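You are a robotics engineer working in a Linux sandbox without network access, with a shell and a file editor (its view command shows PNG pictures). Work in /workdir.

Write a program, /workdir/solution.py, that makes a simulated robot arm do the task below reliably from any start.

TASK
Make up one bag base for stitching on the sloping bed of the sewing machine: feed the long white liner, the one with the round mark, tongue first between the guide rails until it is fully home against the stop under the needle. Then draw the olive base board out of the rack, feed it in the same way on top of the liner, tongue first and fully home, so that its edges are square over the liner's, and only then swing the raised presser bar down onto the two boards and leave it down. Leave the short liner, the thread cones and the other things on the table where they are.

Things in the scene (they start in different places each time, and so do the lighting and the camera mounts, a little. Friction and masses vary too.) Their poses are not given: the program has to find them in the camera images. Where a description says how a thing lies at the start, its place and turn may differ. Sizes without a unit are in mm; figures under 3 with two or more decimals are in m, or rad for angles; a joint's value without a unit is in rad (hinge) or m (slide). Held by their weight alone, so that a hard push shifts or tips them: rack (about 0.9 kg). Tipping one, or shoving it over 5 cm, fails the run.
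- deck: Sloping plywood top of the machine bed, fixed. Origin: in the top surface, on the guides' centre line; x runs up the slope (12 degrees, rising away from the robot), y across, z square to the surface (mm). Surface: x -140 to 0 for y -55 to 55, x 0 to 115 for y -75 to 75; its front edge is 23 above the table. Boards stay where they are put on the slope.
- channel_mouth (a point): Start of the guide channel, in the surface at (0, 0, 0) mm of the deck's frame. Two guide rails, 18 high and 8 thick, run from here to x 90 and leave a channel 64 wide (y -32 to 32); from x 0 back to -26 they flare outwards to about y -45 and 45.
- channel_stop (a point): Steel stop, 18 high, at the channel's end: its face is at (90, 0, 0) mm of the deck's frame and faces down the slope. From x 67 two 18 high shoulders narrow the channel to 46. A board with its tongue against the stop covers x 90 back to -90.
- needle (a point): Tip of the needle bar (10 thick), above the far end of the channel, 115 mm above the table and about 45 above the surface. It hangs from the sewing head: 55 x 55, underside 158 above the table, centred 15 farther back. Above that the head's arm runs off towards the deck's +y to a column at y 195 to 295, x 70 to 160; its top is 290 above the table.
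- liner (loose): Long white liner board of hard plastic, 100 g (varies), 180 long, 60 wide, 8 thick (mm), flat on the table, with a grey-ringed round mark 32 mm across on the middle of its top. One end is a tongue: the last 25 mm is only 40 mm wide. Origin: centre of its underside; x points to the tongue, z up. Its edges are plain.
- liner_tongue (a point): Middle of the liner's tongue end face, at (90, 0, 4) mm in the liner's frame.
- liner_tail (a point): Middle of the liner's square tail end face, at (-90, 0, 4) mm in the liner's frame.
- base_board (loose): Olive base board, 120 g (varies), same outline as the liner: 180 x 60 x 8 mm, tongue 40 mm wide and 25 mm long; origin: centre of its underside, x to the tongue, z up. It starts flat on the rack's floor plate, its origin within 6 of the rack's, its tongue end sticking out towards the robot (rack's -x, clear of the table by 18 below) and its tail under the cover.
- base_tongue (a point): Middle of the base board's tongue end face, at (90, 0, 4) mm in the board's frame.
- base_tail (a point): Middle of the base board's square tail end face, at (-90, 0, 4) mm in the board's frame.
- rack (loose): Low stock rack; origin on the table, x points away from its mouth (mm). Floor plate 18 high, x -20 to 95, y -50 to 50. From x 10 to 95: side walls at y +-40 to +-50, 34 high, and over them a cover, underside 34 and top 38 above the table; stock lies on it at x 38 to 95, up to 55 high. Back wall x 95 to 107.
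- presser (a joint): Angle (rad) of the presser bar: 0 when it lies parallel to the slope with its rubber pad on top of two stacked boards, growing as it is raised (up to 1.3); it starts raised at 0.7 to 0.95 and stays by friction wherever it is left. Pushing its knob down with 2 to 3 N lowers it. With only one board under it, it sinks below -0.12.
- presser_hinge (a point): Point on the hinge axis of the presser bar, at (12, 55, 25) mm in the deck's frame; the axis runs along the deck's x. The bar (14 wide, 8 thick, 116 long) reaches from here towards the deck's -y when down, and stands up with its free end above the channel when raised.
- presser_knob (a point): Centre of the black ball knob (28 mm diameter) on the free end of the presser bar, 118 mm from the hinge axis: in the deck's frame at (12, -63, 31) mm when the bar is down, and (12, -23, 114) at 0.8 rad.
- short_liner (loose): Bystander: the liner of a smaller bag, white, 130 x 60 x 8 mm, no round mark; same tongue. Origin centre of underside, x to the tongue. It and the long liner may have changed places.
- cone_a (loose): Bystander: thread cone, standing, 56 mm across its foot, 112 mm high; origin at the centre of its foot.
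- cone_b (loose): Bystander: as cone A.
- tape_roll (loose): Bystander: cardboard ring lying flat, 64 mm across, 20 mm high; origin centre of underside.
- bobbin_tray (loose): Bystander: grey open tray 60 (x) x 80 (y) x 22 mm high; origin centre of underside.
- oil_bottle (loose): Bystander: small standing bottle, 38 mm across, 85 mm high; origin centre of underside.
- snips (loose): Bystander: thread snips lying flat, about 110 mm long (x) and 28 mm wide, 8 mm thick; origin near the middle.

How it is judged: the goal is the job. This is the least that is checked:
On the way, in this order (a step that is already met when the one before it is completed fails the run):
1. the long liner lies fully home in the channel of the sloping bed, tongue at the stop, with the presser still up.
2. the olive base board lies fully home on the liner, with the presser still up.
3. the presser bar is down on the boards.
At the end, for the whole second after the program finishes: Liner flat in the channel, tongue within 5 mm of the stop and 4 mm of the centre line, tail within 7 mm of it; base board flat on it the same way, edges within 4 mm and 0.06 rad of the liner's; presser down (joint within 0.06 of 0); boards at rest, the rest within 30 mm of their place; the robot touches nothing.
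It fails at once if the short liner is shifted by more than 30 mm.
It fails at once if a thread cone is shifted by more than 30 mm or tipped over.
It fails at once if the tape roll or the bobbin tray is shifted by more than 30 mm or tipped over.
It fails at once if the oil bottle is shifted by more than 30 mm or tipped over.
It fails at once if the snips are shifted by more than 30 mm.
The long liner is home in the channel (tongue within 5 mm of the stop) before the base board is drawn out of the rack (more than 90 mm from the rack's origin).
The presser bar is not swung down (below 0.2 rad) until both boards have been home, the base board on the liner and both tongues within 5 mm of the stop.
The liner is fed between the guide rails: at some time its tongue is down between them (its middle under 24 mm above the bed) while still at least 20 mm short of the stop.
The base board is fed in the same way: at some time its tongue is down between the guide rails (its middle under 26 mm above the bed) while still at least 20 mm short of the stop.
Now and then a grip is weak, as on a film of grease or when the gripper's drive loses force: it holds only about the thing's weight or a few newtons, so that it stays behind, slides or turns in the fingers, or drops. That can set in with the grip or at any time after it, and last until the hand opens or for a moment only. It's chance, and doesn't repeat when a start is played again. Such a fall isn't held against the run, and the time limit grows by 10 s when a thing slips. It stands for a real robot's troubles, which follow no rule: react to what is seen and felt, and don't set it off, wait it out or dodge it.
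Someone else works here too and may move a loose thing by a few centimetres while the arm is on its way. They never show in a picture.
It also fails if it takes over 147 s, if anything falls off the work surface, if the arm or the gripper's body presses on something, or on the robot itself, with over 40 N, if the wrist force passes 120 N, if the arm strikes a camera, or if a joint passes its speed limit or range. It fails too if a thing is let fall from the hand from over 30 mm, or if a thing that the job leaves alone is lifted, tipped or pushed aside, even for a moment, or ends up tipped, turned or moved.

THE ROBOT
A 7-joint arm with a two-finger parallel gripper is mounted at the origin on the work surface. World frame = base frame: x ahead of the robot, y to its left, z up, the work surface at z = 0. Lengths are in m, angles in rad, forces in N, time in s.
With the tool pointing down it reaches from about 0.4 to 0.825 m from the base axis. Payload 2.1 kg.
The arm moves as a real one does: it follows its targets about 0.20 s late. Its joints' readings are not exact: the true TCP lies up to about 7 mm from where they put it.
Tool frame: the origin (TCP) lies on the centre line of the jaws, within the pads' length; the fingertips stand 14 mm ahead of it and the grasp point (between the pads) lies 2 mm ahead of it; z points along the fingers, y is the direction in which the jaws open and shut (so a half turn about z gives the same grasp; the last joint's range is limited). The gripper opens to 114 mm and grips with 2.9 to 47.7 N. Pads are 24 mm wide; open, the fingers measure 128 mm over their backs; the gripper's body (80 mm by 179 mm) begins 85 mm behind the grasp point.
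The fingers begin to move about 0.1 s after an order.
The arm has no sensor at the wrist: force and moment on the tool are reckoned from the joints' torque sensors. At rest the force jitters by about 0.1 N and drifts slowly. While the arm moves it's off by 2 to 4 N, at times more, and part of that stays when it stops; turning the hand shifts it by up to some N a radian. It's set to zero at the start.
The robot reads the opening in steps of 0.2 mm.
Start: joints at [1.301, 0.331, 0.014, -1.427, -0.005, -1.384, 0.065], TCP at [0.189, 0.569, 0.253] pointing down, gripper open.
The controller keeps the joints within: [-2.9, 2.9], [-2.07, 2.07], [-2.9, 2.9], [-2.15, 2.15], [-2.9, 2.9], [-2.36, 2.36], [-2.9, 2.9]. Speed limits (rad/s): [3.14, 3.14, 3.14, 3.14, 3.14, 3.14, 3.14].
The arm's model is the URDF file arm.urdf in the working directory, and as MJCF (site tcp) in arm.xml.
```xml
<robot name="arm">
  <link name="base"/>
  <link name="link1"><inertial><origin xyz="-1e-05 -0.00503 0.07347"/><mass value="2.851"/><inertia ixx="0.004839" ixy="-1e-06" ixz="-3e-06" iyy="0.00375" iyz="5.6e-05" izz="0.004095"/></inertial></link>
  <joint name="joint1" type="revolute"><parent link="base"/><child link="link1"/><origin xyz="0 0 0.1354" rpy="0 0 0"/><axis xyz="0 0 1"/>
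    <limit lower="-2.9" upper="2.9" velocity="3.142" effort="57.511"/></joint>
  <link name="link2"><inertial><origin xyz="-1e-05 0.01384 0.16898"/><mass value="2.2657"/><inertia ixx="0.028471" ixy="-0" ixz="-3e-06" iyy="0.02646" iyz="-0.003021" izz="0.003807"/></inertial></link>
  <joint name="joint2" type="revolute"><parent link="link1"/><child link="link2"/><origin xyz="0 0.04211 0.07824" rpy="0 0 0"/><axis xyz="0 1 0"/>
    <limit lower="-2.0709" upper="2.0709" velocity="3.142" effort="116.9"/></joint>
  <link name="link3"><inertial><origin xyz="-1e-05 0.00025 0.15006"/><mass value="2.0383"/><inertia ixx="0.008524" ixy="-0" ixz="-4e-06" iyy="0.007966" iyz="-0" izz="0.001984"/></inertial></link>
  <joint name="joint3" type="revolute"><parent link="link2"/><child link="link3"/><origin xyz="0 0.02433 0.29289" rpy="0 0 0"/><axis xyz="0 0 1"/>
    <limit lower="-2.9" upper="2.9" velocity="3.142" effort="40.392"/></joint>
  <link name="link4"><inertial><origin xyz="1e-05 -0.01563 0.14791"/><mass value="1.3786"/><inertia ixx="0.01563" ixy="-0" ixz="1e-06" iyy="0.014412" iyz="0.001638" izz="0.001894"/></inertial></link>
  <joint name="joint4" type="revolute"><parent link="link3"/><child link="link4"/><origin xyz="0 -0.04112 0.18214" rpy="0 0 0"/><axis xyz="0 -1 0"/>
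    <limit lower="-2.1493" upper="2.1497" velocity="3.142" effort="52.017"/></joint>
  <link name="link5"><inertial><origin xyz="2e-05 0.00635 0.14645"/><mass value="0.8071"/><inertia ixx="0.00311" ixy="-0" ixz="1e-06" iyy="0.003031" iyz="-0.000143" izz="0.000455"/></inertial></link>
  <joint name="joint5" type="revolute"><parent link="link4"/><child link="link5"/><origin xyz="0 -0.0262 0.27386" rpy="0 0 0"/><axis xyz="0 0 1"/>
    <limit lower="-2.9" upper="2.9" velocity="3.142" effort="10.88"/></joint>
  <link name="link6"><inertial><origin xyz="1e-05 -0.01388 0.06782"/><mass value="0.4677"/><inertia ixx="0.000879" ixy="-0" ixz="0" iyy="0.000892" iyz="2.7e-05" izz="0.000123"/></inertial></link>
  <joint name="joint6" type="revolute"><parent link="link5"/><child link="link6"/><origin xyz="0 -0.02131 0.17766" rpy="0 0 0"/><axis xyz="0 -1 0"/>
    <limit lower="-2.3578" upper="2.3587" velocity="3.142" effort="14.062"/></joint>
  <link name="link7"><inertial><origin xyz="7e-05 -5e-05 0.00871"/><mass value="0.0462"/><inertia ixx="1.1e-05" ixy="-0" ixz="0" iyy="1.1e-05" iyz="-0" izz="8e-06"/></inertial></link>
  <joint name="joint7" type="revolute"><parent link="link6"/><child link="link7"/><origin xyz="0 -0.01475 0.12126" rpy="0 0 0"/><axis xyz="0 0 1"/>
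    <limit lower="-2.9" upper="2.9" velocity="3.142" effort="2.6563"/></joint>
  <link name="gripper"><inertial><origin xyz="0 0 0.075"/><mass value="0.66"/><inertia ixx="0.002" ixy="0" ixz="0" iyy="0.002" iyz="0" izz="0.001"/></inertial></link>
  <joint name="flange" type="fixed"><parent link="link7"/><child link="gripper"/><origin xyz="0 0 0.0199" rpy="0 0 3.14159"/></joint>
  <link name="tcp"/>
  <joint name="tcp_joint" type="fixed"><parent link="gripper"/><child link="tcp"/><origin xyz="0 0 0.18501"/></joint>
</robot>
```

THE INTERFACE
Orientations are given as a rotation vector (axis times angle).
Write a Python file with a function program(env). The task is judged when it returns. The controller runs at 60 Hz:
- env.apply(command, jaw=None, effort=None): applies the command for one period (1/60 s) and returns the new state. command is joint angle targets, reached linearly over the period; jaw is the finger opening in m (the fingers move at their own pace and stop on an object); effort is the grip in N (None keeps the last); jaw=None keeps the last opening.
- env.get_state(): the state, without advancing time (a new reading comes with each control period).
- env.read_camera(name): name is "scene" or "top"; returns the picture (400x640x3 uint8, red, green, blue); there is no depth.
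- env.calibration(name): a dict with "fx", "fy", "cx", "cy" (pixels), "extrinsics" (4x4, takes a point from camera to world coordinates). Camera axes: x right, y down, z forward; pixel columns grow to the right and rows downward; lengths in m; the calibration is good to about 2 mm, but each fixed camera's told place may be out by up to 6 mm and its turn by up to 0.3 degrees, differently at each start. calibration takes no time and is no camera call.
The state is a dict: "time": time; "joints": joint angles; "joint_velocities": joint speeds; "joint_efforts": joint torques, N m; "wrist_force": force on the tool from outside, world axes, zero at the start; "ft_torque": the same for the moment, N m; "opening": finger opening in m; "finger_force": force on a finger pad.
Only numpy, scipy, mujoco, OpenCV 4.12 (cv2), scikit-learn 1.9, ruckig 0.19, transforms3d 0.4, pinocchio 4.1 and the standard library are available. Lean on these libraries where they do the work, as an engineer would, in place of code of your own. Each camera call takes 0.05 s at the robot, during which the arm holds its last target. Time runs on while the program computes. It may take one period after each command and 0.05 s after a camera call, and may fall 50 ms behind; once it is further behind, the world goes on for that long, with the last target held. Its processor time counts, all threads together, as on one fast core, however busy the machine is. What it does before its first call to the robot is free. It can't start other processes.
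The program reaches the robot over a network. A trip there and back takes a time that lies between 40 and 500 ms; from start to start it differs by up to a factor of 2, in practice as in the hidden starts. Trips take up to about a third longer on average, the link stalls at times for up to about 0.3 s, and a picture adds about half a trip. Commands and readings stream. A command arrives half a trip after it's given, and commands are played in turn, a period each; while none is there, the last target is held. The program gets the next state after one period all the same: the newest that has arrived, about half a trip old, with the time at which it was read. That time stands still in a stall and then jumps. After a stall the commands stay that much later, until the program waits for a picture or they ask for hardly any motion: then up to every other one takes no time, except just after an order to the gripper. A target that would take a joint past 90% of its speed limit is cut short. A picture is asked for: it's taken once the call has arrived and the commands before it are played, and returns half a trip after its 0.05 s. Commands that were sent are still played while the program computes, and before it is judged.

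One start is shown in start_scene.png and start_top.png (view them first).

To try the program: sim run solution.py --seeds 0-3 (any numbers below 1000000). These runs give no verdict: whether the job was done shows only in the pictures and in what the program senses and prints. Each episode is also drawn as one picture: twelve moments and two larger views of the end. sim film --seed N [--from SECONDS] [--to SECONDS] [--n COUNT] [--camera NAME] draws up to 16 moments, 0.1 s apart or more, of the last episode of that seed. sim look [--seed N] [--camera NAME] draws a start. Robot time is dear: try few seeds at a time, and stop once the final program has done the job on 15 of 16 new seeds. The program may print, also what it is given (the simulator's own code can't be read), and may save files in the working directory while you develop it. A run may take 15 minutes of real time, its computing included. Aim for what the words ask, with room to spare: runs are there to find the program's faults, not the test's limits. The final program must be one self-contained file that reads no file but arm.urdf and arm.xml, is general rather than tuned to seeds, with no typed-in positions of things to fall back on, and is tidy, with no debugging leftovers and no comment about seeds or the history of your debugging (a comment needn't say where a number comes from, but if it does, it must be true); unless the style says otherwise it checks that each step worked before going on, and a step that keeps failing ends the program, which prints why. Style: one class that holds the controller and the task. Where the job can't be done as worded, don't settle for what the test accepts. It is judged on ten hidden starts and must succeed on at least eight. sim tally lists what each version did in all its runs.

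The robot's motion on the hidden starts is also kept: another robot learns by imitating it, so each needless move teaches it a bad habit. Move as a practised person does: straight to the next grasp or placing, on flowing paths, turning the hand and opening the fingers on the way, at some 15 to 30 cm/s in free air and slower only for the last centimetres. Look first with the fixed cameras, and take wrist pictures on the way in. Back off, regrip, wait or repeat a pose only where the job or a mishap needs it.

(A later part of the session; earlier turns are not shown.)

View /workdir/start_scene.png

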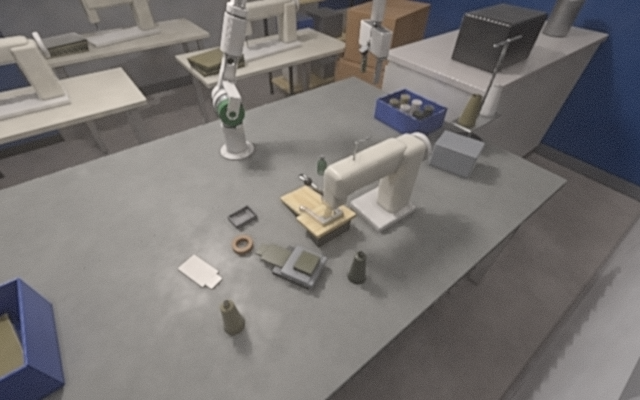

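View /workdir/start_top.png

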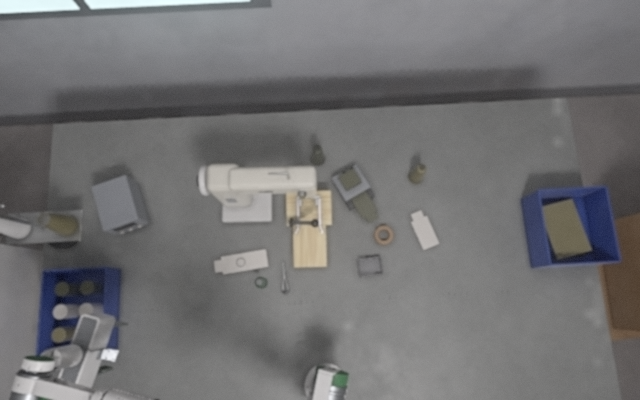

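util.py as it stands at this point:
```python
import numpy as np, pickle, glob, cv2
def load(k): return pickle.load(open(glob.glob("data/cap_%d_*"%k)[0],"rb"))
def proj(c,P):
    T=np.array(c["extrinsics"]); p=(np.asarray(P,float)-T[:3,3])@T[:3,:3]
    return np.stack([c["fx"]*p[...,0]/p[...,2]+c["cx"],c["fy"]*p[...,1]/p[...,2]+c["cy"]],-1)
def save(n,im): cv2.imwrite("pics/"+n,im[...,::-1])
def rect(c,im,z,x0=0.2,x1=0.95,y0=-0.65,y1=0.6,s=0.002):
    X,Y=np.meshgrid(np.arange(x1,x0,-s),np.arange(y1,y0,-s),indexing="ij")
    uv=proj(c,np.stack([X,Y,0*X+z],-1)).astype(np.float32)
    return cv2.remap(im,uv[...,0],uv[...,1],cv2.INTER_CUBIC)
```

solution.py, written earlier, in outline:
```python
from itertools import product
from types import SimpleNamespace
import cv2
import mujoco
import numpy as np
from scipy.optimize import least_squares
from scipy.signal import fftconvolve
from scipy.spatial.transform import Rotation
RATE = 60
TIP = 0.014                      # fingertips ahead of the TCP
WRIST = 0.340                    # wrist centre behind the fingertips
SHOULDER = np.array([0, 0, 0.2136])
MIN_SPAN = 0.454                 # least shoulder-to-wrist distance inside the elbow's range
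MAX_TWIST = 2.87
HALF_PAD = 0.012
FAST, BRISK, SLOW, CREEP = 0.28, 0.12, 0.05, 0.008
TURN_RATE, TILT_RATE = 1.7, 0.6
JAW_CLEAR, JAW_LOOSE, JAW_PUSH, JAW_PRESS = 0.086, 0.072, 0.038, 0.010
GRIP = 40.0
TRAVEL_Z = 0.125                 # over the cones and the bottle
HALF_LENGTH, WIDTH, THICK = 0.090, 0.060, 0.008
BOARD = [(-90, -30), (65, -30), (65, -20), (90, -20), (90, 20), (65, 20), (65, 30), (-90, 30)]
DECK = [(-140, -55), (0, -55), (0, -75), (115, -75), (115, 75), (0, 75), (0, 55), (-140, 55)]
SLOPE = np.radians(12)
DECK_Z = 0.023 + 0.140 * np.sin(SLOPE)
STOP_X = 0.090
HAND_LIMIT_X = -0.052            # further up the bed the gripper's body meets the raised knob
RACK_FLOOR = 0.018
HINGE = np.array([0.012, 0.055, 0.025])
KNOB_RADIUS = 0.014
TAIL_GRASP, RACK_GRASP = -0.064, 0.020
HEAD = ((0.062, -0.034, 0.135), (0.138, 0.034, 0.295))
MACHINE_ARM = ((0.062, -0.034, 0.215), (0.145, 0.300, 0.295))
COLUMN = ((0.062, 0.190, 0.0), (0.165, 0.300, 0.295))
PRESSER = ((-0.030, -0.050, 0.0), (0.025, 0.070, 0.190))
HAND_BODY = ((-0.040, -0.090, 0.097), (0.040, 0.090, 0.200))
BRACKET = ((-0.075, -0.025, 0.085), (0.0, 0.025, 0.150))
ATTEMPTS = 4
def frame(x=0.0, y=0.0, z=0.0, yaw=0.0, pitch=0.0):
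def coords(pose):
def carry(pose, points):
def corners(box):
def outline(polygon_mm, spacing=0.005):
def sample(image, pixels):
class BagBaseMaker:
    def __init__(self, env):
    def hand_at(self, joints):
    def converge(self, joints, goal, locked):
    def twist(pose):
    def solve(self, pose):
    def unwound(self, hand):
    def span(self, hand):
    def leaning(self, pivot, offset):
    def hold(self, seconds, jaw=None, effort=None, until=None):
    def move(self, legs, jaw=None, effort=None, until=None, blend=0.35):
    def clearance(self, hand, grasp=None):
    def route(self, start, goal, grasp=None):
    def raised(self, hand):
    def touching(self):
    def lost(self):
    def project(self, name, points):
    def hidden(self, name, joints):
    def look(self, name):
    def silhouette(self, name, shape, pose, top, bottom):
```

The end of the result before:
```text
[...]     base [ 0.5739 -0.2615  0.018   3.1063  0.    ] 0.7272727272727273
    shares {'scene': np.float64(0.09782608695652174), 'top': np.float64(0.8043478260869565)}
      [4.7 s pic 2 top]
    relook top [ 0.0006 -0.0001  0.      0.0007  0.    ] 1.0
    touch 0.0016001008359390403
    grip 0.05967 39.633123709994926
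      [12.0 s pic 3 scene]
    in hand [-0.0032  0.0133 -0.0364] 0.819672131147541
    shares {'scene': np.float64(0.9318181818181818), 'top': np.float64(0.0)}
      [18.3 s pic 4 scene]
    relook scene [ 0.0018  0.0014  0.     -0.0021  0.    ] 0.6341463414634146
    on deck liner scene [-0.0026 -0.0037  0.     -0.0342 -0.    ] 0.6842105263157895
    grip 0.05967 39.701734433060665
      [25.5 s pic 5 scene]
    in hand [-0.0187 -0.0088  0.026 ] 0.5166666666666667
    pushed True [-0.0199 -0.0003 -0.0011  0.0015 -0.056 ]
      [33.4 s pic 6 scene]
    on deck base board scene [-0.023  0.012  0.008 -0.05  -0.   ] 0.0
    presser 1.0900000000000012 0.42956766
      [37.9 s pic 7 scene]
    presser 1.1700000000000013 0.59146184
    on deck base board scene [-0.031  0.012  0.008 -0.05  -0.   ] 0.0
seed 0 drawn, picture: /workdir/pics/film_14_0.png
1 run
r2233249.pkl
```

```bash
cd /workdir; cat > show.py <<'E'
from util import *
import solution as S, sys, os
def last(i=-1): return pickle.load(open(sorted(glob.glob("runs/*.pkl"),key=os.path.getmtime)[i],"rb"))
class E:
    def __init__(s,p): s.p=p
    def calibration(s,n): return s.p["cams"][n]
    def get_state(s): return s.p["state"]
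    def read_camera(s,n): return s.p["im"]
def at(p):
    m=S.BagBaseMaker(E(p)); m.deck=p["deck"]; m.z_error=p["z"]; return m
def crop(p,k=5,w=60,h=50,c=(-.06,0,.02),im=None):
    m=at(p); u=m.project(p["name"],S.carry(m.deck,c)).astype(int)
    im=p["im"] if im is None else im
    return cv2.resize(im[u[1]-h:u[1]+h,u[0]-w:u[0]+w],None,fx=k,fy=k,interpolation=cv2.INTER_CUBIC)
def trace(log,pics,t0,t1,n=10):
    m=at(pics[-1]); D=np.linalg.inv(m.deck); np.set_printoptions(precision=1,suppress=True,linewidth=200)
    for pose,q,st,j in log[::n]:
        if t0<=st["time"]<=t1: print("%.2f"%st["time"],S.coords(D@S.frame(*pose))*[1e3,1e3,1e3,57.3,57.3],S.coords(D@m.hand_at(st["joints"]))*[1e3,1e3,1e3,57.3,57.3],D[:3,:3]@st["wrist_force"],"%.1f %.1f"%(st["opening"]*1e3,st["finger_force"]),"%.2f"%abs(st["joint_velocities"]).max())
if __name__=="__main__":
    log,pics=last(int(sys.argv[1])); c=[crop(p) for p in pics[3:]]
    while len(c)%3: c.append(0*c[0])
    save("a.png",np.vstack([np.hstack(c[i:i+3]) for i in range(0,len(c),3)]))
    if len(sys.argv)>2: trace(log,pics,float(sys.argv[2]),float(sys.argv[3]))
E
python3 show.py -1 4 40
```

View /workdir/pics/a.png

View /workdir/pics/film_14_0.png

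```text
4.73 [-45.4 331.1  83.8 -77.7  -2.6] [-46.5 332.5  83.5 -77.6  -2.7] [-0.  -7.7  0.3] 86.0 0.0 0.02
4.89 [-49.5 330.9  64.5 -77.6  -2.6] [-45.6 331.4  82.8 -77.7  -2.6] [-0.2 -7.4 -0.2] 86.0 0.0 0.01
5.06 [-57.9 330.5  25.1 -77.6  -2.6] [-45.1 330.7  82.6 -77.7  -2.6] [-0.3 -7.4 -0.4] 86.0 0.0 0.01
5.18 [-64.3 330.5  -4.9 -77.6  -2.6] [-45.2 330.7  82.5 -77.7  -2.6] [-0.4 -7.5 -0.2] 86.0 0.0 0.00
5.38 [-68.1 330.5 -22.8 -77.6  -2.6] [-45.2 330.6  82.5 -77.7  -2.6] [-0.3 -7.4 -0.1] 86.0 0.0 0.00
5.53 [-69.7 330.5 -30.5 -77.6  -2.6] [-45.3 330.6  82.1 -77.7  -2.6] [ 0.  -7.8  0.1] 86.0 0.0 0.02
5.73 [-70.3 330.5 -33.4 -77.6  -2.6] [-48.2 332.6  59.  -77.7  -2.8] [ 2.  -8.1  1.7] 86.0 0.0 0.40
5.90 [-70.6 330.5 -34.7 -77.6  -2.6] [-56.3 331.9  24.5 -77.7  -2.7] [ 0.9 -8.9  0.6] 86.0 0.0 0.35
6.03 [-70.9 330.5 -36.  -77.6  -2.6] [-61.9 331.4   0.5 -77.7  -2.6] [ 0.8 -6.9 -0.1] 86.0 0.0 0.30
6.15 [-71.2 330.5 -37.3 -77.6  -2.6] [-65.6 331.  -15.  -77.6  -2.6] [ 1.4 -7.  -0. ] 86.0 0.0 0.19
6.37 [-71.4 330.5 -38.6 -77.6  -2.6] [-69.  330.7 -29.5 -77.6  -2.6] [ 1.7 -7.2  0.2] 86.0 0.0 0.07
6.52 [-71.7 330.5 -39.9 -77.6  -2.6] [-70.  330.6 -33.5 -77.6  -2.6] [ 1.2 -7.6  0.8] 86.0 0.0 0.03
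6.69 [-72.  330.5 -41.2 -77.6  -2.6] [-70.5 330.5 -35.6 -77.6  -2.6] [ 1.  -7.   0.7] 86.0 0.0 0.02
6.81 [-72.3 330.5 -42.5 -77.6  -2.6] [-70.8 330.5 -36.7 -77.6  -2.6] [ 0.4 -7.1  0.6] 86.0 0.0 0.02
7.09 [-72.3 330.5 -42.7 -77.6  -2.6] [-71.2 330.4 -38.2 -77.6  -2.6] [ 0.3 -7.2  4.8] 86.0 2.2 0.03
7.18 [-71.1 330.5 -37.1 -77.6  -2.6] [-71.2 330.4 -38.3 -77.6  -2.6] [ 0.4 -7.6  7.4] 86.0 3.3 0.00
7.42 [-71.1 330.5 -37.1 -77.6  -2.6] [-71.2 330.4 -38.3 -77.6  -2.5] [-0.1 -9.4 13.1] 86.0 6.2 0.00
7.58 [-71.1 330.5 -37.1 -77.6  -2.6] [-71.2 330.4 -38.4 -77.6  -2.5] [  0.  -10.2  17. ] 86.0 8.1 0.01
7.71 [-71.1 330.5 -37.1 -77.6  -2.6] [-71.2 330.4 -38.4 -77.6  -2.5] [ -0.2 -10.6  19.7] 86.0 9.4 0.01
7.90 [-71.1 330.5 -37.1 -77.6  -2.6] [-71.2 330.4 -38.4 -77.6  -2.5] [ 1.1 -8.9 14.5] 86.0 7.0 0.00
8.07 [-71.1 330.5 -37.1 -77.6  -2.6] [-70.7 330.5 -38.4 -77.6  -2.6] [ 2.9 -6.8  9.7] 73.6 4.8 0.02
8.27 [-71.1 330.5 -37.  -77.6  -2.6] [-70.7 330.5 -38.4 -77.6  -2.6] [ 2.6 -6.9  9.7] 59.7 40.5 0.00
8.38 [-69.5 330.5 -29.7 -77.6  -2.6] [-70.7 330.5 -38.4 -77.6  -2.6] [ 2.6 -7.   9.7] 59.7 40.5 0.00
8.57 [-63.1 330.5   0.5 -77.6  -2.6] [-70.7 330.5 -38.4 -77.6  -2.6] [ 2.6 -7.   9.7] 59.7 40.5 0.00
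8.72 [-53.9 330.3  44.8 -77.6  -2.6] [-70.6 330.5 -38.4 -77.6  -2.6] [ 2.7 -7.   9.7] 59.7 40.5 0.00
8.92 [-54.7 320.1  79.3 -76.9  -2.8] [-70.6 330.5 -38.4 -77.6  -2.6] [ 2.5 -7.1  8.6] 59.7 40.5 0.01
9.01 [-76.5 288.1  90.8 -74.2  -3.4] [-70.6 330.5 -38.3 -77.6  -2.6] [ 1.6 -6.8  1.6] 59.7 40.3 0.02
9.27 [-101.7  249.3   96.2  -69.5   -4.4] [-66.4 329.7 -12.  -77.7  -2.6] [ 0.3 -7.  -2.3] 59.7 40.0 0.20
9.43 [-124.3  208.8  101.1  -62.5   -5.8] [-58.3 330.5  22.7 -77.7  -2.6] [-0.8 -8.5 -3.1] 59.7 40.0 0.44
9.57 [-143.8  166.7  105.3  -53.2   -7.5] [-53.9 327.9  56.1 -77.4  -2.8] [ 0.4 -7.3 -2.4] 59.7 40.0 0.32
9.77 [-159.2  124.5  108.6  -41.6   -9.3] [-67.9 306.5  85.9 -74.8  -3.5] [ 0.3 -6.4 -1.2] 59.7 40.0 0.59
9.93 [-169.7   86.3  110.9  -29.1  -10.9] [-88.6 273.5  94.4 -71.5  -4.1] [ 2.2 -6.7 -0.8] 59.7 40.0 0.66
10.07 [-176.    52.8  112.3  -16.6  -11.9] [-108.9  239.1   99.7  -66.6   -5.1] [ 1.9 -5.5 -2.4] 59.7 40.0 0.82
10.25 [-178.7   25.   110.6   -5.1  -12.4] [-130.1  197.2  104.5  -58.6   -6.6] [ 2.2 -6.  -2. ] 59.7 40.0 1.18
10.42 [-175.2   13.8   93.    -0.2  -12.9] [-148.5  154.5  108.8  -48.7   -8.2] [ 1.1 -7.  -1.1] 59.7 40.0 0.96
10.53 [-169.3   13.3   69.8    0.   -13.4] [-154.8  133.6  109.9  -43.2   -9.1] [ 2.2 -6.  -2.1] 59.7 40.0 1.32
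10.75 [-167.5   13.3   63.1    0.   -13.5] [-168.6   86.4  112.9  -28.   -11. ] [ 2.5 -4.5 -2.2] 59.7 40.0 1.62
10.93 [-167.5   13.3   63.     0.   -13.5] [-174.6   51.2  113.9  -15.3  -12. ] [ 2.5 -3.6 -3.1] 59.7 40.0 1.64
11.07 [-167.5   13.3   63.     0.   -13.5] [-176.    27.1  109.9   -6.4  -12.4] [ 1.7 -2.7 -2.6] 59.7 40.0 1.00
12.15 [-166.8   12.2   62.1    0.   -13.5] [-167.4   13.4   63.     0.   -13.5] [ 4.2 -2.6 -2.6] 59.7 40.0 0.01
12.30 [-160.6    3.4   54.8    0.   -13.2] [-167.4   13.2   63.    -0.   -13.5] [ 3.7 -2.3 -2.6] 59.7 40.0 0.00
12.44 [-155.7    0.    46.5    0.   -12.8] [-167.4   13.1   63.    -0.   -13.5] [ 3.7 -2.2 -2.5] 59.7 40.0 0.00
12.61 [-152.    -0.    38.9    0.   -12.4] [-167.4   13.    63.    -0.1  -13.5] [ 3.9 -2.3 -2.5] 59.7 40.0 0.00
12.73 [-143.5    0.    32.1    0.   -11.1] [-167.4   13.    62.9   -0.1  -13.5] [ 3.7 -2.2 -2.5] 59.7 40.0 0.01
12.96 [-131.3   -0.    26.8    0.    -9.1] [-166.1   10.    60.1    0.2  -13.6] [ 3.4 -3.4 -1.6] 59.7 40.0 0.14
13.16 [-118.9    0.    22.     0.    -7.2] [-158.5    1.3   50.8   -0.1  -13.1] [ 2.9 -2.4 -1.5] 59.7 40.0 0.14
13.30 [-106.6    0.    17.     0.    -5.3] [-154.9   -0.5   44.1   -0.5  -12.7] [ 2.4 -4.9 -1.7] 59.7 40.0 0.13
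13.48 [-94.3  -0.   11.7   0.   -3.3] [-149.3    0.4   36.5    0.1  -11.9] [ 0.7 -3.1 -1. ] 59.7 40.0 0.20
13.65 [-81.9  -0.    6.8   0.   -1.5] [-139.4    0.2   30.5    0.4  -10.4] [ 1.7 -4.5 -2.5] 59.7 40.0 0.23
13.80 [-70.1   0.    3.6   0.   -0.3] [-128.8    1.9   25.7    0.6   -8.7] [ 2.4 -0.3 -1. ] 59.7 40.0 0.30
13.98 [-64.1  -0.    2.4  -0.   -0. ] [-115.8    2.2   20.2    0.5   -6.7] [ 0.4  1.8 -0.5] 59.7 40.1 0.28
14.15 [-60.    0.    1.8   0.   -0. ] [-102.5    2.6   15.4    0.4   -4.6] [ 0.7  2.5 -1.3] 59.7 40.1 0.27
14.32 [-57.9  -0.    1.5   0.   -0. ] [-90.3   2.9  10.3   0.4  -2.7] [ 0.4  2.1 -0.7] 59.7 40.0 0.24
14.46 [-57.8   0.    1.5   0.   -0. ] [-81.7   2.9   5.9   0.4  -1.4] [ 0.9  2.1 -0.8] 59.7 40.0 0.18
14.62 [-57.8   0.    1.5   0.   -0. ] [-73.7   3.    2.6   0.4  -0.6] [ 0.6  2.4 -1.5] 59.7 40.0 0.06
14.81 [-57.8   0.    1.5   0.   -0. ] [-68.9   3.2   0.8   0.4  -0.5] [-2.5  3.7  0.6] 59.7 40.0 0.05
14.99 [-57.8  -0.    3.3  -0.   -0. ] [-68.9   3.2  -0.9   0.4  -0.9] [-5.8  4.   2.3] 59.7 40.1 0.02
15.12 [-58.3   0.   16.9  -0.   -0.5] [-68.9   3.1  -1.    0.4  -1.1] [-7.5  3.9  5.8] 59.7 41.6 0.01
15.25 [-61.7   0.   44.3  -0.   -4.1] [-68.2   3.2  -1.   -0.1  -1. ] [-4.8  2.5  2.8] 60.5 3.1 0.55
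15.48 [-67.2  -1.6  74.5  -1.   -9.4] [-58.7  -1.7   1.   -0.3  -0.1] [ 2.  -3.5 -0.7] 72.1 0.0 0.03
15.62 [-74.4 -15.6  89.5 -10.4 -11.7] [-57.7  -2.4   1.4  -0.3  -0. ] [ 2.9 -3.6 -1.1] 83.6 0.0 0.02
15.79 [-80.3 -39.9  91.6 -26.5 -10.8] [-58.8  -3.3   7.   -0.4  -0.4] [ 3.1 -2.6 -2.8] 86.0 0.0 0.27
15.97 [-82.2 -64.9  92.  -42.8  -8.9] [-60.5  -2.   29.2  -0.2  -2.5] [ 3.5 -2.5 -2.2] 86.0 0.0 0.80
16.14 [-79.9 -89.8  91.5 -59.   -6.2] [-64.1  -1.5  57.3  -0.6  -6.8] [ 3.5 -3.6 -2. ] 86.0 0.0 0.90
16.32 [ -73.3 -114.7   90.1  -75.    -3.2] [-70.2 -10.2  80.9  -6.8 -10.4] [ 2.6 -3.1 -0.7] 86.0 0.0 0.79
16.48 [ -62.5 -139.7   87.8  -90.9    0.2] [-74.6 -28.6  89.5 -19.2 -10.9] [ 3.7 -2.7 -1.8] 86.0 0.0 1.24
16.61 [ -47.5 -164.6   84.6 -106.8    3.5] [-75.2 -45.5  91.6 -30.6  -9.8] [ 3.  -3.7 -1.4] 86.0 0.0 1.29
16.80 [ -28.2 -189.6   80.5 -122.8    6.6] [-77.6 -72.6  92.4 -48.1  -7.9] [ 2.5 -5.4 -1.8] 86.0 0.0 1.28
16.97 [  -4.6 -214.5   75.5 -139.     9.1] [-76.3 -97.6  91.9 -64.   -5.2] [ 0.6 -6.6 -0.5] 86.0 0.0 1.37
17.15 [  23.  -239.4   69.6 -155.3   10.9] [ -67.7 -124.9   90.2  -81.5   -1.7] [-0.7 -6.8 -0.7] 86.0 0.0 1.37
17.32 [  46.3 -258.2   64.7 -167.8   11.7] [ -54.4 -151.    87.5  -98.1    1.7] [-1.2 -7.6 -0.5] 86.0 0.0 1.40
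17.47 [  51.8 -262.4   63.5 -170.6   11.8] [ -40.3 -172.2   84.5 -111.6    4.5] [-2.7 -8.5 -0.5] 86.0 0.0 1.41
18.43 [  51.2 -262.6   61.1 -170.6   11.8] [  52.1 -263.7   64.1 -170.7   11.7] [-5.4 -6.2  0.6] 86.0 0.0 0.02
18.72 [  44.3 -263.7   33.6 -170.7   11.8] [  52.1 -262.4   63.6 -170.6   11.8] [-5.1 -6.4  0.9] 86.0 0.0 0.00
18.84 [  36.9 -264.1    1.1 -170.7   11.8] [  52.  -262.3   63.5 -170.6   11.8] [-5.  -6.3  0.7] 86.0 0.0 0.00
19.02 [  32.1 -264.1  -21.7 -170.7   11.8] [  51.9 -262.3   63.5 -170.6   11.8] [-4.7 -6.5  0.6] 86.0 0.0 0.00
19.19 [  30.  -264.1  -31.4 -170.7   11.8] [  51.8 -262.3   63.2 -170.6   11.9] [-5.  -6.1  0.9] 86.0 0.0 0.02
19.36 [  28.6 -264.1  -38.1 -170.7   11.8] [  51.  -262.7   49.9 -170.6   11.6] [-5.4 -6.8  1.1] 86.0 0.0 0.38
19.56 [  28.3 -264.1  -39.4 -170.7   11.8] [  41.9 -262.5   15.4 -170.5   11.8] [-2.7 -3.8  1.8] 86.0 0.0 0.24
19.73 [  28.3 -264.1  -39.4 -170.7   11.8] [  35.2 -263.    -8.  -170.6   12. ] [-3.9 -5.   2.2] 86.0 0.0 0.26
19.89 [  28.3 -264.1  -39.4 -170.7   11.8] [  31.4 -264.   -24.1 -170.7   11.9] [-4.5 -4.8  1.5] 86.0 0.0 0.14
20.01 [  28.3 -264.1  -39.4 -170.7   11.8] [  30.  -264.3  -31.  -170.7   11.9] [-4.3 -4.5  1.9] 86.0 0.0 0.10
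20.23 [  28.3 -264.1  -39.4 -170.7   11.8] [  28.4 -264.6  -37.9 -170.8   11.9] [-4.4 -4.5  1.7] 85.5 0.0 0.03
20.38 [  28.3 -264.1  -39.4 -170.7   11.8] [  28.2 -264.4  -38.9 -170.7   11.9] [-4.2 -5.3  1.7] 68.2 0.2 0.10
20.54 [  28.3 -264.1  -39.3 -170.7   11.9] [  28.5 -264.1  -39.  -170.5   11.8] [-3.3 -5.2  1.5] 59.7 39.7 0.00
20.65 [  27.7 -264.3  -36.8 -170.7   12.9] [  28.5 -264.1  -39.1 -170.5   11.8] [-3.3 -5.2  1.7] 59.7 39.7 0.02
20.88 [  19.3 -265.8  -30.8 -170.6   14.8] [  28.5 -264.1  -39.1 -170.6   11.8] [-3.4 -5.   3. ] 59.7 39.7 0.01
21.06 [   1.4 -268.8  -25.4 -170.6   15.6] [  28.5 -264.   -39.1 -170.7   11.8] [-3.5 -5.   3.6] 59.7 39.7 0.00
21.14 [ -17.6 -271.9  -20.2 -170.6   16.1] [  28.5 -264.   -39.1 -170.7   11.8] [-3.5 -4.9  3.9] 59.7 39.7 0.00
21.38 [ -36.7 -275.1  -15.  -170.6   16.7] [  28.5 -264.   -39.1 -170.8   12.2] [-3.  -4.7  3.7] 59.7 39.6 0.10
21.54 [ -54.8 -278.1   -8.  -170.5   17.1] [  22.7 -264.6  -35.7 -171.    13.9] [-3.  -4.3 -0.1] 59.7 39.6 0.17
21.65 [ -63.  -280.3   18.1 -170.6   16. ] [  17.3 -265.7  -32.9 -170.7   14.7] [-2.9 -4.3 -0.8] 59.7 39.6 0.09
21.85 [ -62.  -280.5   61.3 -170.    13.4] [  -1.4 -269.1  -25.8 -170.7   15.7] [-2.6 -4.5  0.3] 59.7 39.7 0.24
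22.02 [ -67.3 -268.1   86.6 -162.1   11.6] [ -21.3 -272.7  -19.5 -170.7   16.3] [-3.6 -4.8 -0.1] 59.7 39.7 0.26
22.15 [ -79.2 -242.7   91.2 -146.4   10. ] [ -35.4 -275.   -15.4 -170.6   16.7] [-3.2 -4.6 -0.8] 59.7 39.6 0.25
22.37 [ -89.8 -215.9   93.4 -130.2    7.8] [ -56.3 -278.6   -1.4 -170.6   16.8] [-4.3 -3.6 -1.5] 59.7 39.6 0.34
22.48 [ -98.3 -189.1   95.1 -114.1    5. ] [ -61.  -280.8   18.9 -170.6   15.9] [-5.4 -5.3 -2. ] 59.7 39.6 0.48
22.72 [-104.7 -162.3   96.4  -98.1    1.7] [ -63.1 -281.7   63.6 -169.6   13.4] [-4.  -5.7 -3.2] 59.7 39.6 0.29
22.89 [-109.  -135.5   97.2  -82.2   -1.6] [ -67.  -271.    82.4 -162.7   11.8] [-3.5 -6.  -0.8] 59.7 39.6 0.94
23.02 [-111.1 -108.7   97.6  -66.3   -4.9] [ -75.  -255.5   89.2 -153.    10.8] [-3.7 -7.8 -0.8] 59.7 39.6 1.25
23.15 [-111.2  -81.9   97.5  -50.2   -7.7] [ -85.8 -234.7   92.9 -140.6    9.6] [-3.3 -7.4 -2.2] 59.7 39.6 1.35
23.37 [-109.1  -55.1   97.   -34.   -10. ] [ -97.9 -200.2   95.8 -119.8    6.2] [-2.5 -8.7 -0.9] 59.7 39.6 1.37
23.54 [-104.9  -28.3   96.   -17.5  -11.5] [-105.1 -172.3   97.2 -103.1    2.8] [-0.2 -9.3 -1.6] 59.7 39.6 1.35
23.68 [-99.1  -6.4  89.5  -3.9 -11. ] [-109.  -151.    98.   -90.4    0.1] [-1.2 -9.4 -0.8] 59.7 39.6 1.33
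23.88 [-93.4  -0.1  66.6  -0.1  -6.9] [-112.4 -117.8   98.6  -70.5   -4.1] [ 1.  -8.6 -2.1] 59.7 39.6 1.32
24.02 [-89.1  -0.   43.1   0.   -2.5] [-112.6  -95.2   98.6  -56.9   -6.7] [ 2.6 -7.6 -2.7] 59.7 39.6 1.33
24.06 [-88.   -0.   36.7   0.   -1.4] [-112.3  -89.8   98.5  -53.7   -7.3] [ 1.5 -8.6 -3.2] 59.7 39.6 1.33
24.38 [-88.   -0.   36.7   0.   -1.4] [-109.3  -39.5   97.1  -22.2  -11.3] [ 3.3 -6.2 -1. ] 59.7 39.6 1.27
24.50 [-88.   -0.   36.7   0.   -1.4] [-103.7  -20.3   93.8  -11.1  -11.2] [ 1.8 -4.5 -1.9] 59.7 39.6 0.99
25.62 [-86.5  -0.   36.1  -0.   -1.3] [-88.1   0.3  36.8   0.1  -1.4] [ 3.2 -3.8 -0.5] 59.7 39.6 0.00
25.67 [-73.3   0.   30.8  -0.   -0.6] [-88.1   0.3  36.8   0.1  -1.4] [ 3.3 -3.8 -0.5] 59.7 39.7 0.00
25.78 [-61.7   0.   23.5  -0.   -0. ] [-88.1   0.4  36.7   0.1  -1.4] [ 3.3 -3.7 -0.2] 59.7 39.6 0.00
26.08 [-57.4   0.   16.2  -0.   -0. ] [-88.    0.2  36.7   0.   -1.4] [ 3.2 -3.6 -0.1] 59.7 39.6 0.00
26.27 [-55.4   0.   11.5  -0.    0. ] [-87.9   0.1  36.7   0.   -1.4] [ 3.2 -3.8 -0.3] 59.7 39.6 0.00
26.45 [-59.8   0.   10.8  -0.    0. ] [-87.7   0.1  35.1   0.1  -1.4] [ 3.  -4.1 -0.1] 59.7 39.6 0.06
26.61 [-56.6   0.   10.2  -0.    0. ] [-78.    0.4  30.8   0.1  -0.9] [ 1.9 -4.3 -1.6] 59.7 39.6 0.15
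26.76 [-52.9   0.    9.6  -0.    0. ] [-66.5   0.4  25.4   0.1  -0.3] [ 3.  -4.  -1.5] 59.7 39.6 0.14
26.88 [-52.    0.    9.5  -0.    0. ] [-61.1   0.2  20.1   0.   -0.1] [ 2.  -4.6 -0.6] 59.7 39.6 0.12
26.92 [-52.    0.    9.5   0.    0. ] [-60.    0.1  18.7   0.   -0.1] [ 2.3 -4.  -0.9] 59.7 39.6 0.12
27.27 [-52.    0.    9.5   0.    0. ] [-55.9  -1.2  12.   -0.2   0.2] [ 3.7 -2.5 -1.6] 59.7 39.6 0.03
27.42 [-52.2   0.    9.5   0.   -0. ] [-56.7  -1.3  10.7  -0.2   0.1] [ 4.5 -2.4 -1. ] 59.7 39.6 0.03
27.55 [-63.5   0.    9.6  -0.   -0.3] [-56.7  -1.3   9.2  -0.   -0.1] [ 3.6 -2.6 -0.7] 59.7 39.6 0.04
27.75 [-89.3   0.   10.1   0.   -2.8] [-53.3   0.    9.3   0.   -0. ] [ 2.4 -3.4 -1.4] 59.7 39.6 0.02
27.95 [-116.    0.   11.    0.   -7.] [-51.9   0.5   9.7   0.1   0. ] [ 2.  -3.4 -0.2] 70.5 0.0 0.01
28.12 [-142.6    0.    12.1    0.   -11.6] [-51.9   0.5   9.7   0.1   0. ] [ 1.9 -3.2 -0.1] 71.9 0.0 0.00
28.24 [-169.3   -0.    13.2    0.   -16.4] [-52.9   0.3   9.4  -0.    0. ] [ 3.1 -2.8 -0.7] 72.1 0.0 0.10
28.37 [-195.3   -0.    14.3    0.   -21.2] [-64.4  -0.5   9.1  -0.1  -0.6] [ 5.5 -3.2  0.4] 72.1 0.0 0.17
28.42 [-207.9    0.    14.8   -0.   -23.5] [-71.2  -0.6   9.2  -0.1  -1.2] [ 4.7 -3.2 -0.5] 72.1 0.0 0.16
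28.73 [-208.3    0.    14.8    0.   -23.6] [-119.9    0.8   11.4    0.1   -7.7] [ 4.3 -2.7 -1.2] 72.1 0.0 0.40
28.89 [-208.3    0.    14.8    0.   -23.6] [-142.8    0.8   12.8    0.1  -11.5] [ 4.3 -4.2 -0.8] 72.1 0.0 0.25
29.11 [-204.2    0.    14.7    0.   -22.9] [-157.4    1.5   12.6    0.2  -14.1] [ 4.3 -4.5 -1.2] 72.1 0.0 0.32
29.28 [-193.2    0.    14.2    0.   -20.9] [-181.3    0.7   12.9    0.1  -18.4] [ 4.2 -3.1 -2.6] 72.1 0.0 0.35
29.40 [-181.5    0.    13.7    0.   -18.7] [-196.2    0.5   13.4    0.1  -21.1] [ 3.8 -3.3 -2.6] 72.1 0.0 0.26
29.62 [-169.9    0.    13.2    0.   -16.5] [-206.9    0.2   14.5    0.1  -23.3] [ 3.7 -3.1 -2.8] 63.6 0.0 0.04
29.75 [-158.2    0.    12.7    0.   -14.4] [-207.8    0.1   14.7    0.   -23.5] [ 4.1 -2.8 -2.9] 47.4 0.0 0.02
29.95 [-146.6    0.    12.2   -0.   -12.4] [-207.1   -0.2   14.5   -0.4  -23.4] [ 2.7 -2.9 -1.3] 38.1 0.3 0.14
30.12 [-134.9    0.    11.8    0.   -10.3] [-198.4   -0.3   13.3   -0.2  -21.9] [ 1.9 -3.  -1.5] 38.1 0.0 0.14
30.15 [-123.2    0.    11.3    0.    -8.3] [-196.3   -0.3   13.3   -0.2  -21.5] [ 2.3 -2.7 -1.2] 38.1 0.0 0.15
30.38 [-112.5    0.    10.9    0.    -6.5] [-179.7   -0.5   13.5    0.3  -18.5] [ 1.6 -2.8 -3. ] 38.1 0.2 0.31
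30.57 [-108.5    0.    10.7    0.    -5.8] [-165.3    0.1   13.4    0.1  -15.9] [ 1.9 -4.  -1.8] 38.1 0.2 0.17
30.77 [-107.2    0.    10.7    0.    -5.5] [-154.6   -0.6   13.1    0.   -13.9] [ 0.7 -3.2 -0.3] 38.1 0.3 0.21
30.96 [-105.8    0.    10.6    0.    -5.3] [-140.5   -0.3   12.2    0.   -11.3] [ 0.7 -3.7  0.4] 38.1 0.5 0.20
31.12 [-104.5    0.    10.6    0.    -5.1] [-128.6   -0.2   11.6    0.    -9.2] [ 1.9 -3.1  0.5] 38.1 0.5 0.19
31.27 [-103.2    0.    10.5    0.    -4.9] [-122.4   -0.3   11.1    0.1   -8. ] [-2.6 -2.4  3.5] 38.1 3.2 0.07
31.38 [-106.2    0.    11.2    0.    -5.4] [-121.9   -0.5   10.8    0.2   -7.7] [-8.1 -2.3  9.8] 38.1 6.1 0.04
31.62 [-110.3   -0.1   31.5   -0.    -6.6] [-121.5   -0.6   10.5    0.4   -7.4] [-12.6  -2.5  15.2] 38.1 8.6 0.01
31.77 [-92.9  -0.9  72.3   0.   -4.9] [-121.3   -0.6   10.4    0.5   -7.3] [-14.   -2.3  17. ] 38.1 9.4 0.01
31.82 [-69.7  -2.  112.8   0.   -2.4] [-121.3   -0.7   10.3    0.5   -7.3] [-14.1  -2.3  16.8] 38.1 9.5 0.01
32.12 [-41.7  -2.9 145.1  -0.   -0.3] [-121.2   -0.6   10.1    0.6   -7.1] [-16.   -1.9  18.8] 37.9 10.8 0.03
32.27 [ -1.7  -3.1 150.5  -0.   -0. ] [-121.2    4.9    9.8    0.6   -7. ] [-14.8   4.9  12.5] 21.2 9.6 0.08
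32.45 [ 11.9  -3.1 150.5  -0.   -0. ] [-121.2    4.7   18.5    0.6   -7.3] [-4.7  1.3 -4.2] 10.4 3.5 0.42
33.54 [ 12.   -3.1 149.7  -0.    0. ] [-26.3 -18.8 155.   -0.4  -4.9] [-39.4 -11.2  42.9] 9.9 30.5 0.02
33.78 [ 12.   -4.5 140.7  -0.    0. ] [-25.4 -19.4 155.3  -0.4  -4.9] [-38.9 -11.7  43.6] 9.9 30.7 0.02
33.95 [ 12.  -14.1 130.7  -0.   -0. ] [  9.6  -2.2 152.4  -0.4   0.1] [-1.2 -2.7  1.3] 10.0 0.0 0.78
34.11 [ 12.  -25.5 121.    0.   -0. ] [ 11.4  -5.6 150.5  -0.6   0.1] [ 3.4 -2.5  0.2] 10.0 0.0 0.19
34.23 [ 12.  -35.6 110.   -0.   -0. ] [ 11.9  -4.9 150.   -0.3   0.1] [ 3.4 -3.3  0.2] 10.0 0.0 0.04
34.39 [ 12.  -44.4  97.9  -0.    0. ] [ 13.8  -1.3 147.2   0.1   0.2] [ 4.1 -3.7 -0.2] 10.0 0.0 0.10
34.61 [ 12.  -51.6  84.8   0.   -0. ] [ 13.3 -10.1 134.6   0.1   0.1] [ 3.8 -1.8  0.8] 10.0 0.0 0.13
34.76 [ 12.  -57.2  70.9   0.   -0. ] [ 12.7 -19.9 125.8   0.    0.1] [ 4.1 -2.7  0.7] 10.0 0.0 0.13
34.93 [ 12.  -60.8  58.1   0.   -0. ] [ 12.6 -29.8 119.6  -0.3   0. ] [ 4.2 -2.7 -0.3] 10.0 0.0 0.08
35.10 [ 12.  -61.9  51.7   0.   -0. ] [ 12.2 -32.7 111.4   0.1   0. ] [ 4.4 -1.5  0.2] 10.0 0.0 0.14
35.27 [ 12.  -62.5  46.7   0.   -0. ] [ 12.2 -43.5  99.8  -0.1   0. ] [ 3.4 -3.4  0.7] 10.0 0.0 0.16
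35.39 [ 12.  -63.   43.3   0.    0. ] [ 12.1 -48.7  90.2  -0.   -0. ] [ 4.3 -3.2  0.5] 10.0 0.0 0.17
35.57 [ 12. -63.  43.   0.   0.] [ 12.1 -55.1  76.   -0.   -0. ] [ 3.4 -4.   0.9] 10.0 0.0 0.18
35.77 [ 12. -63.  43.   0.   0.] [ 11.9 -59.8  60.8   0.   -0. ] [ 3.2 -3.9  0.9] 10.0 0.0 0.13
35.92 [ 12.  -63.   43.2  -0.    0. ] [ 12.  -61.2  53.8   0.   -0. ] [ 3.1 -4.   1.8] 10.0 0.0 0.08
36.12 [ 12.  -63.   51.6  -0.   -0. ] [ 12.1 -62.2  47.4   0.    0. ] [ 4.2 -3.2  1.9] 10.0 0.0 0.06
36.27 [ 11.8 -63.   71.    0.   -0. ] [ 12.  -62.8  44.2   0.   -0. ] [ 4.4 -2.4  1.1] 10.0 0.0 0.03
36.43 [ -3.1 -63.   90.4  -0.   -0. ] [ 12.1 -63.   43.3   0.    0. ] [ 3.7 -2.8  0.9] 10.0 0.0 0.01
36.60 [-41.8 -63.  108.1   0.   -0. ] [ 12.1 -63.   43.1  -0.    0. ] [ 3.7 -2.6  1.1] 10.0 0.0 0.00
36.78 [-57.8 -63.  114.9  -0.   -0. ] [ 11.2 -63.1  43.2   0.   -0.1] [ 4.3 -2.7  0.6] 10.0 0.0 0.08
36.92 [-58. -63. 115.  -0.  -0.] [  8.3 -63.8  49.4  -0.   -0.5] [ 4.7 -2.7 -1.7] 10.0 0.0 0.18
```

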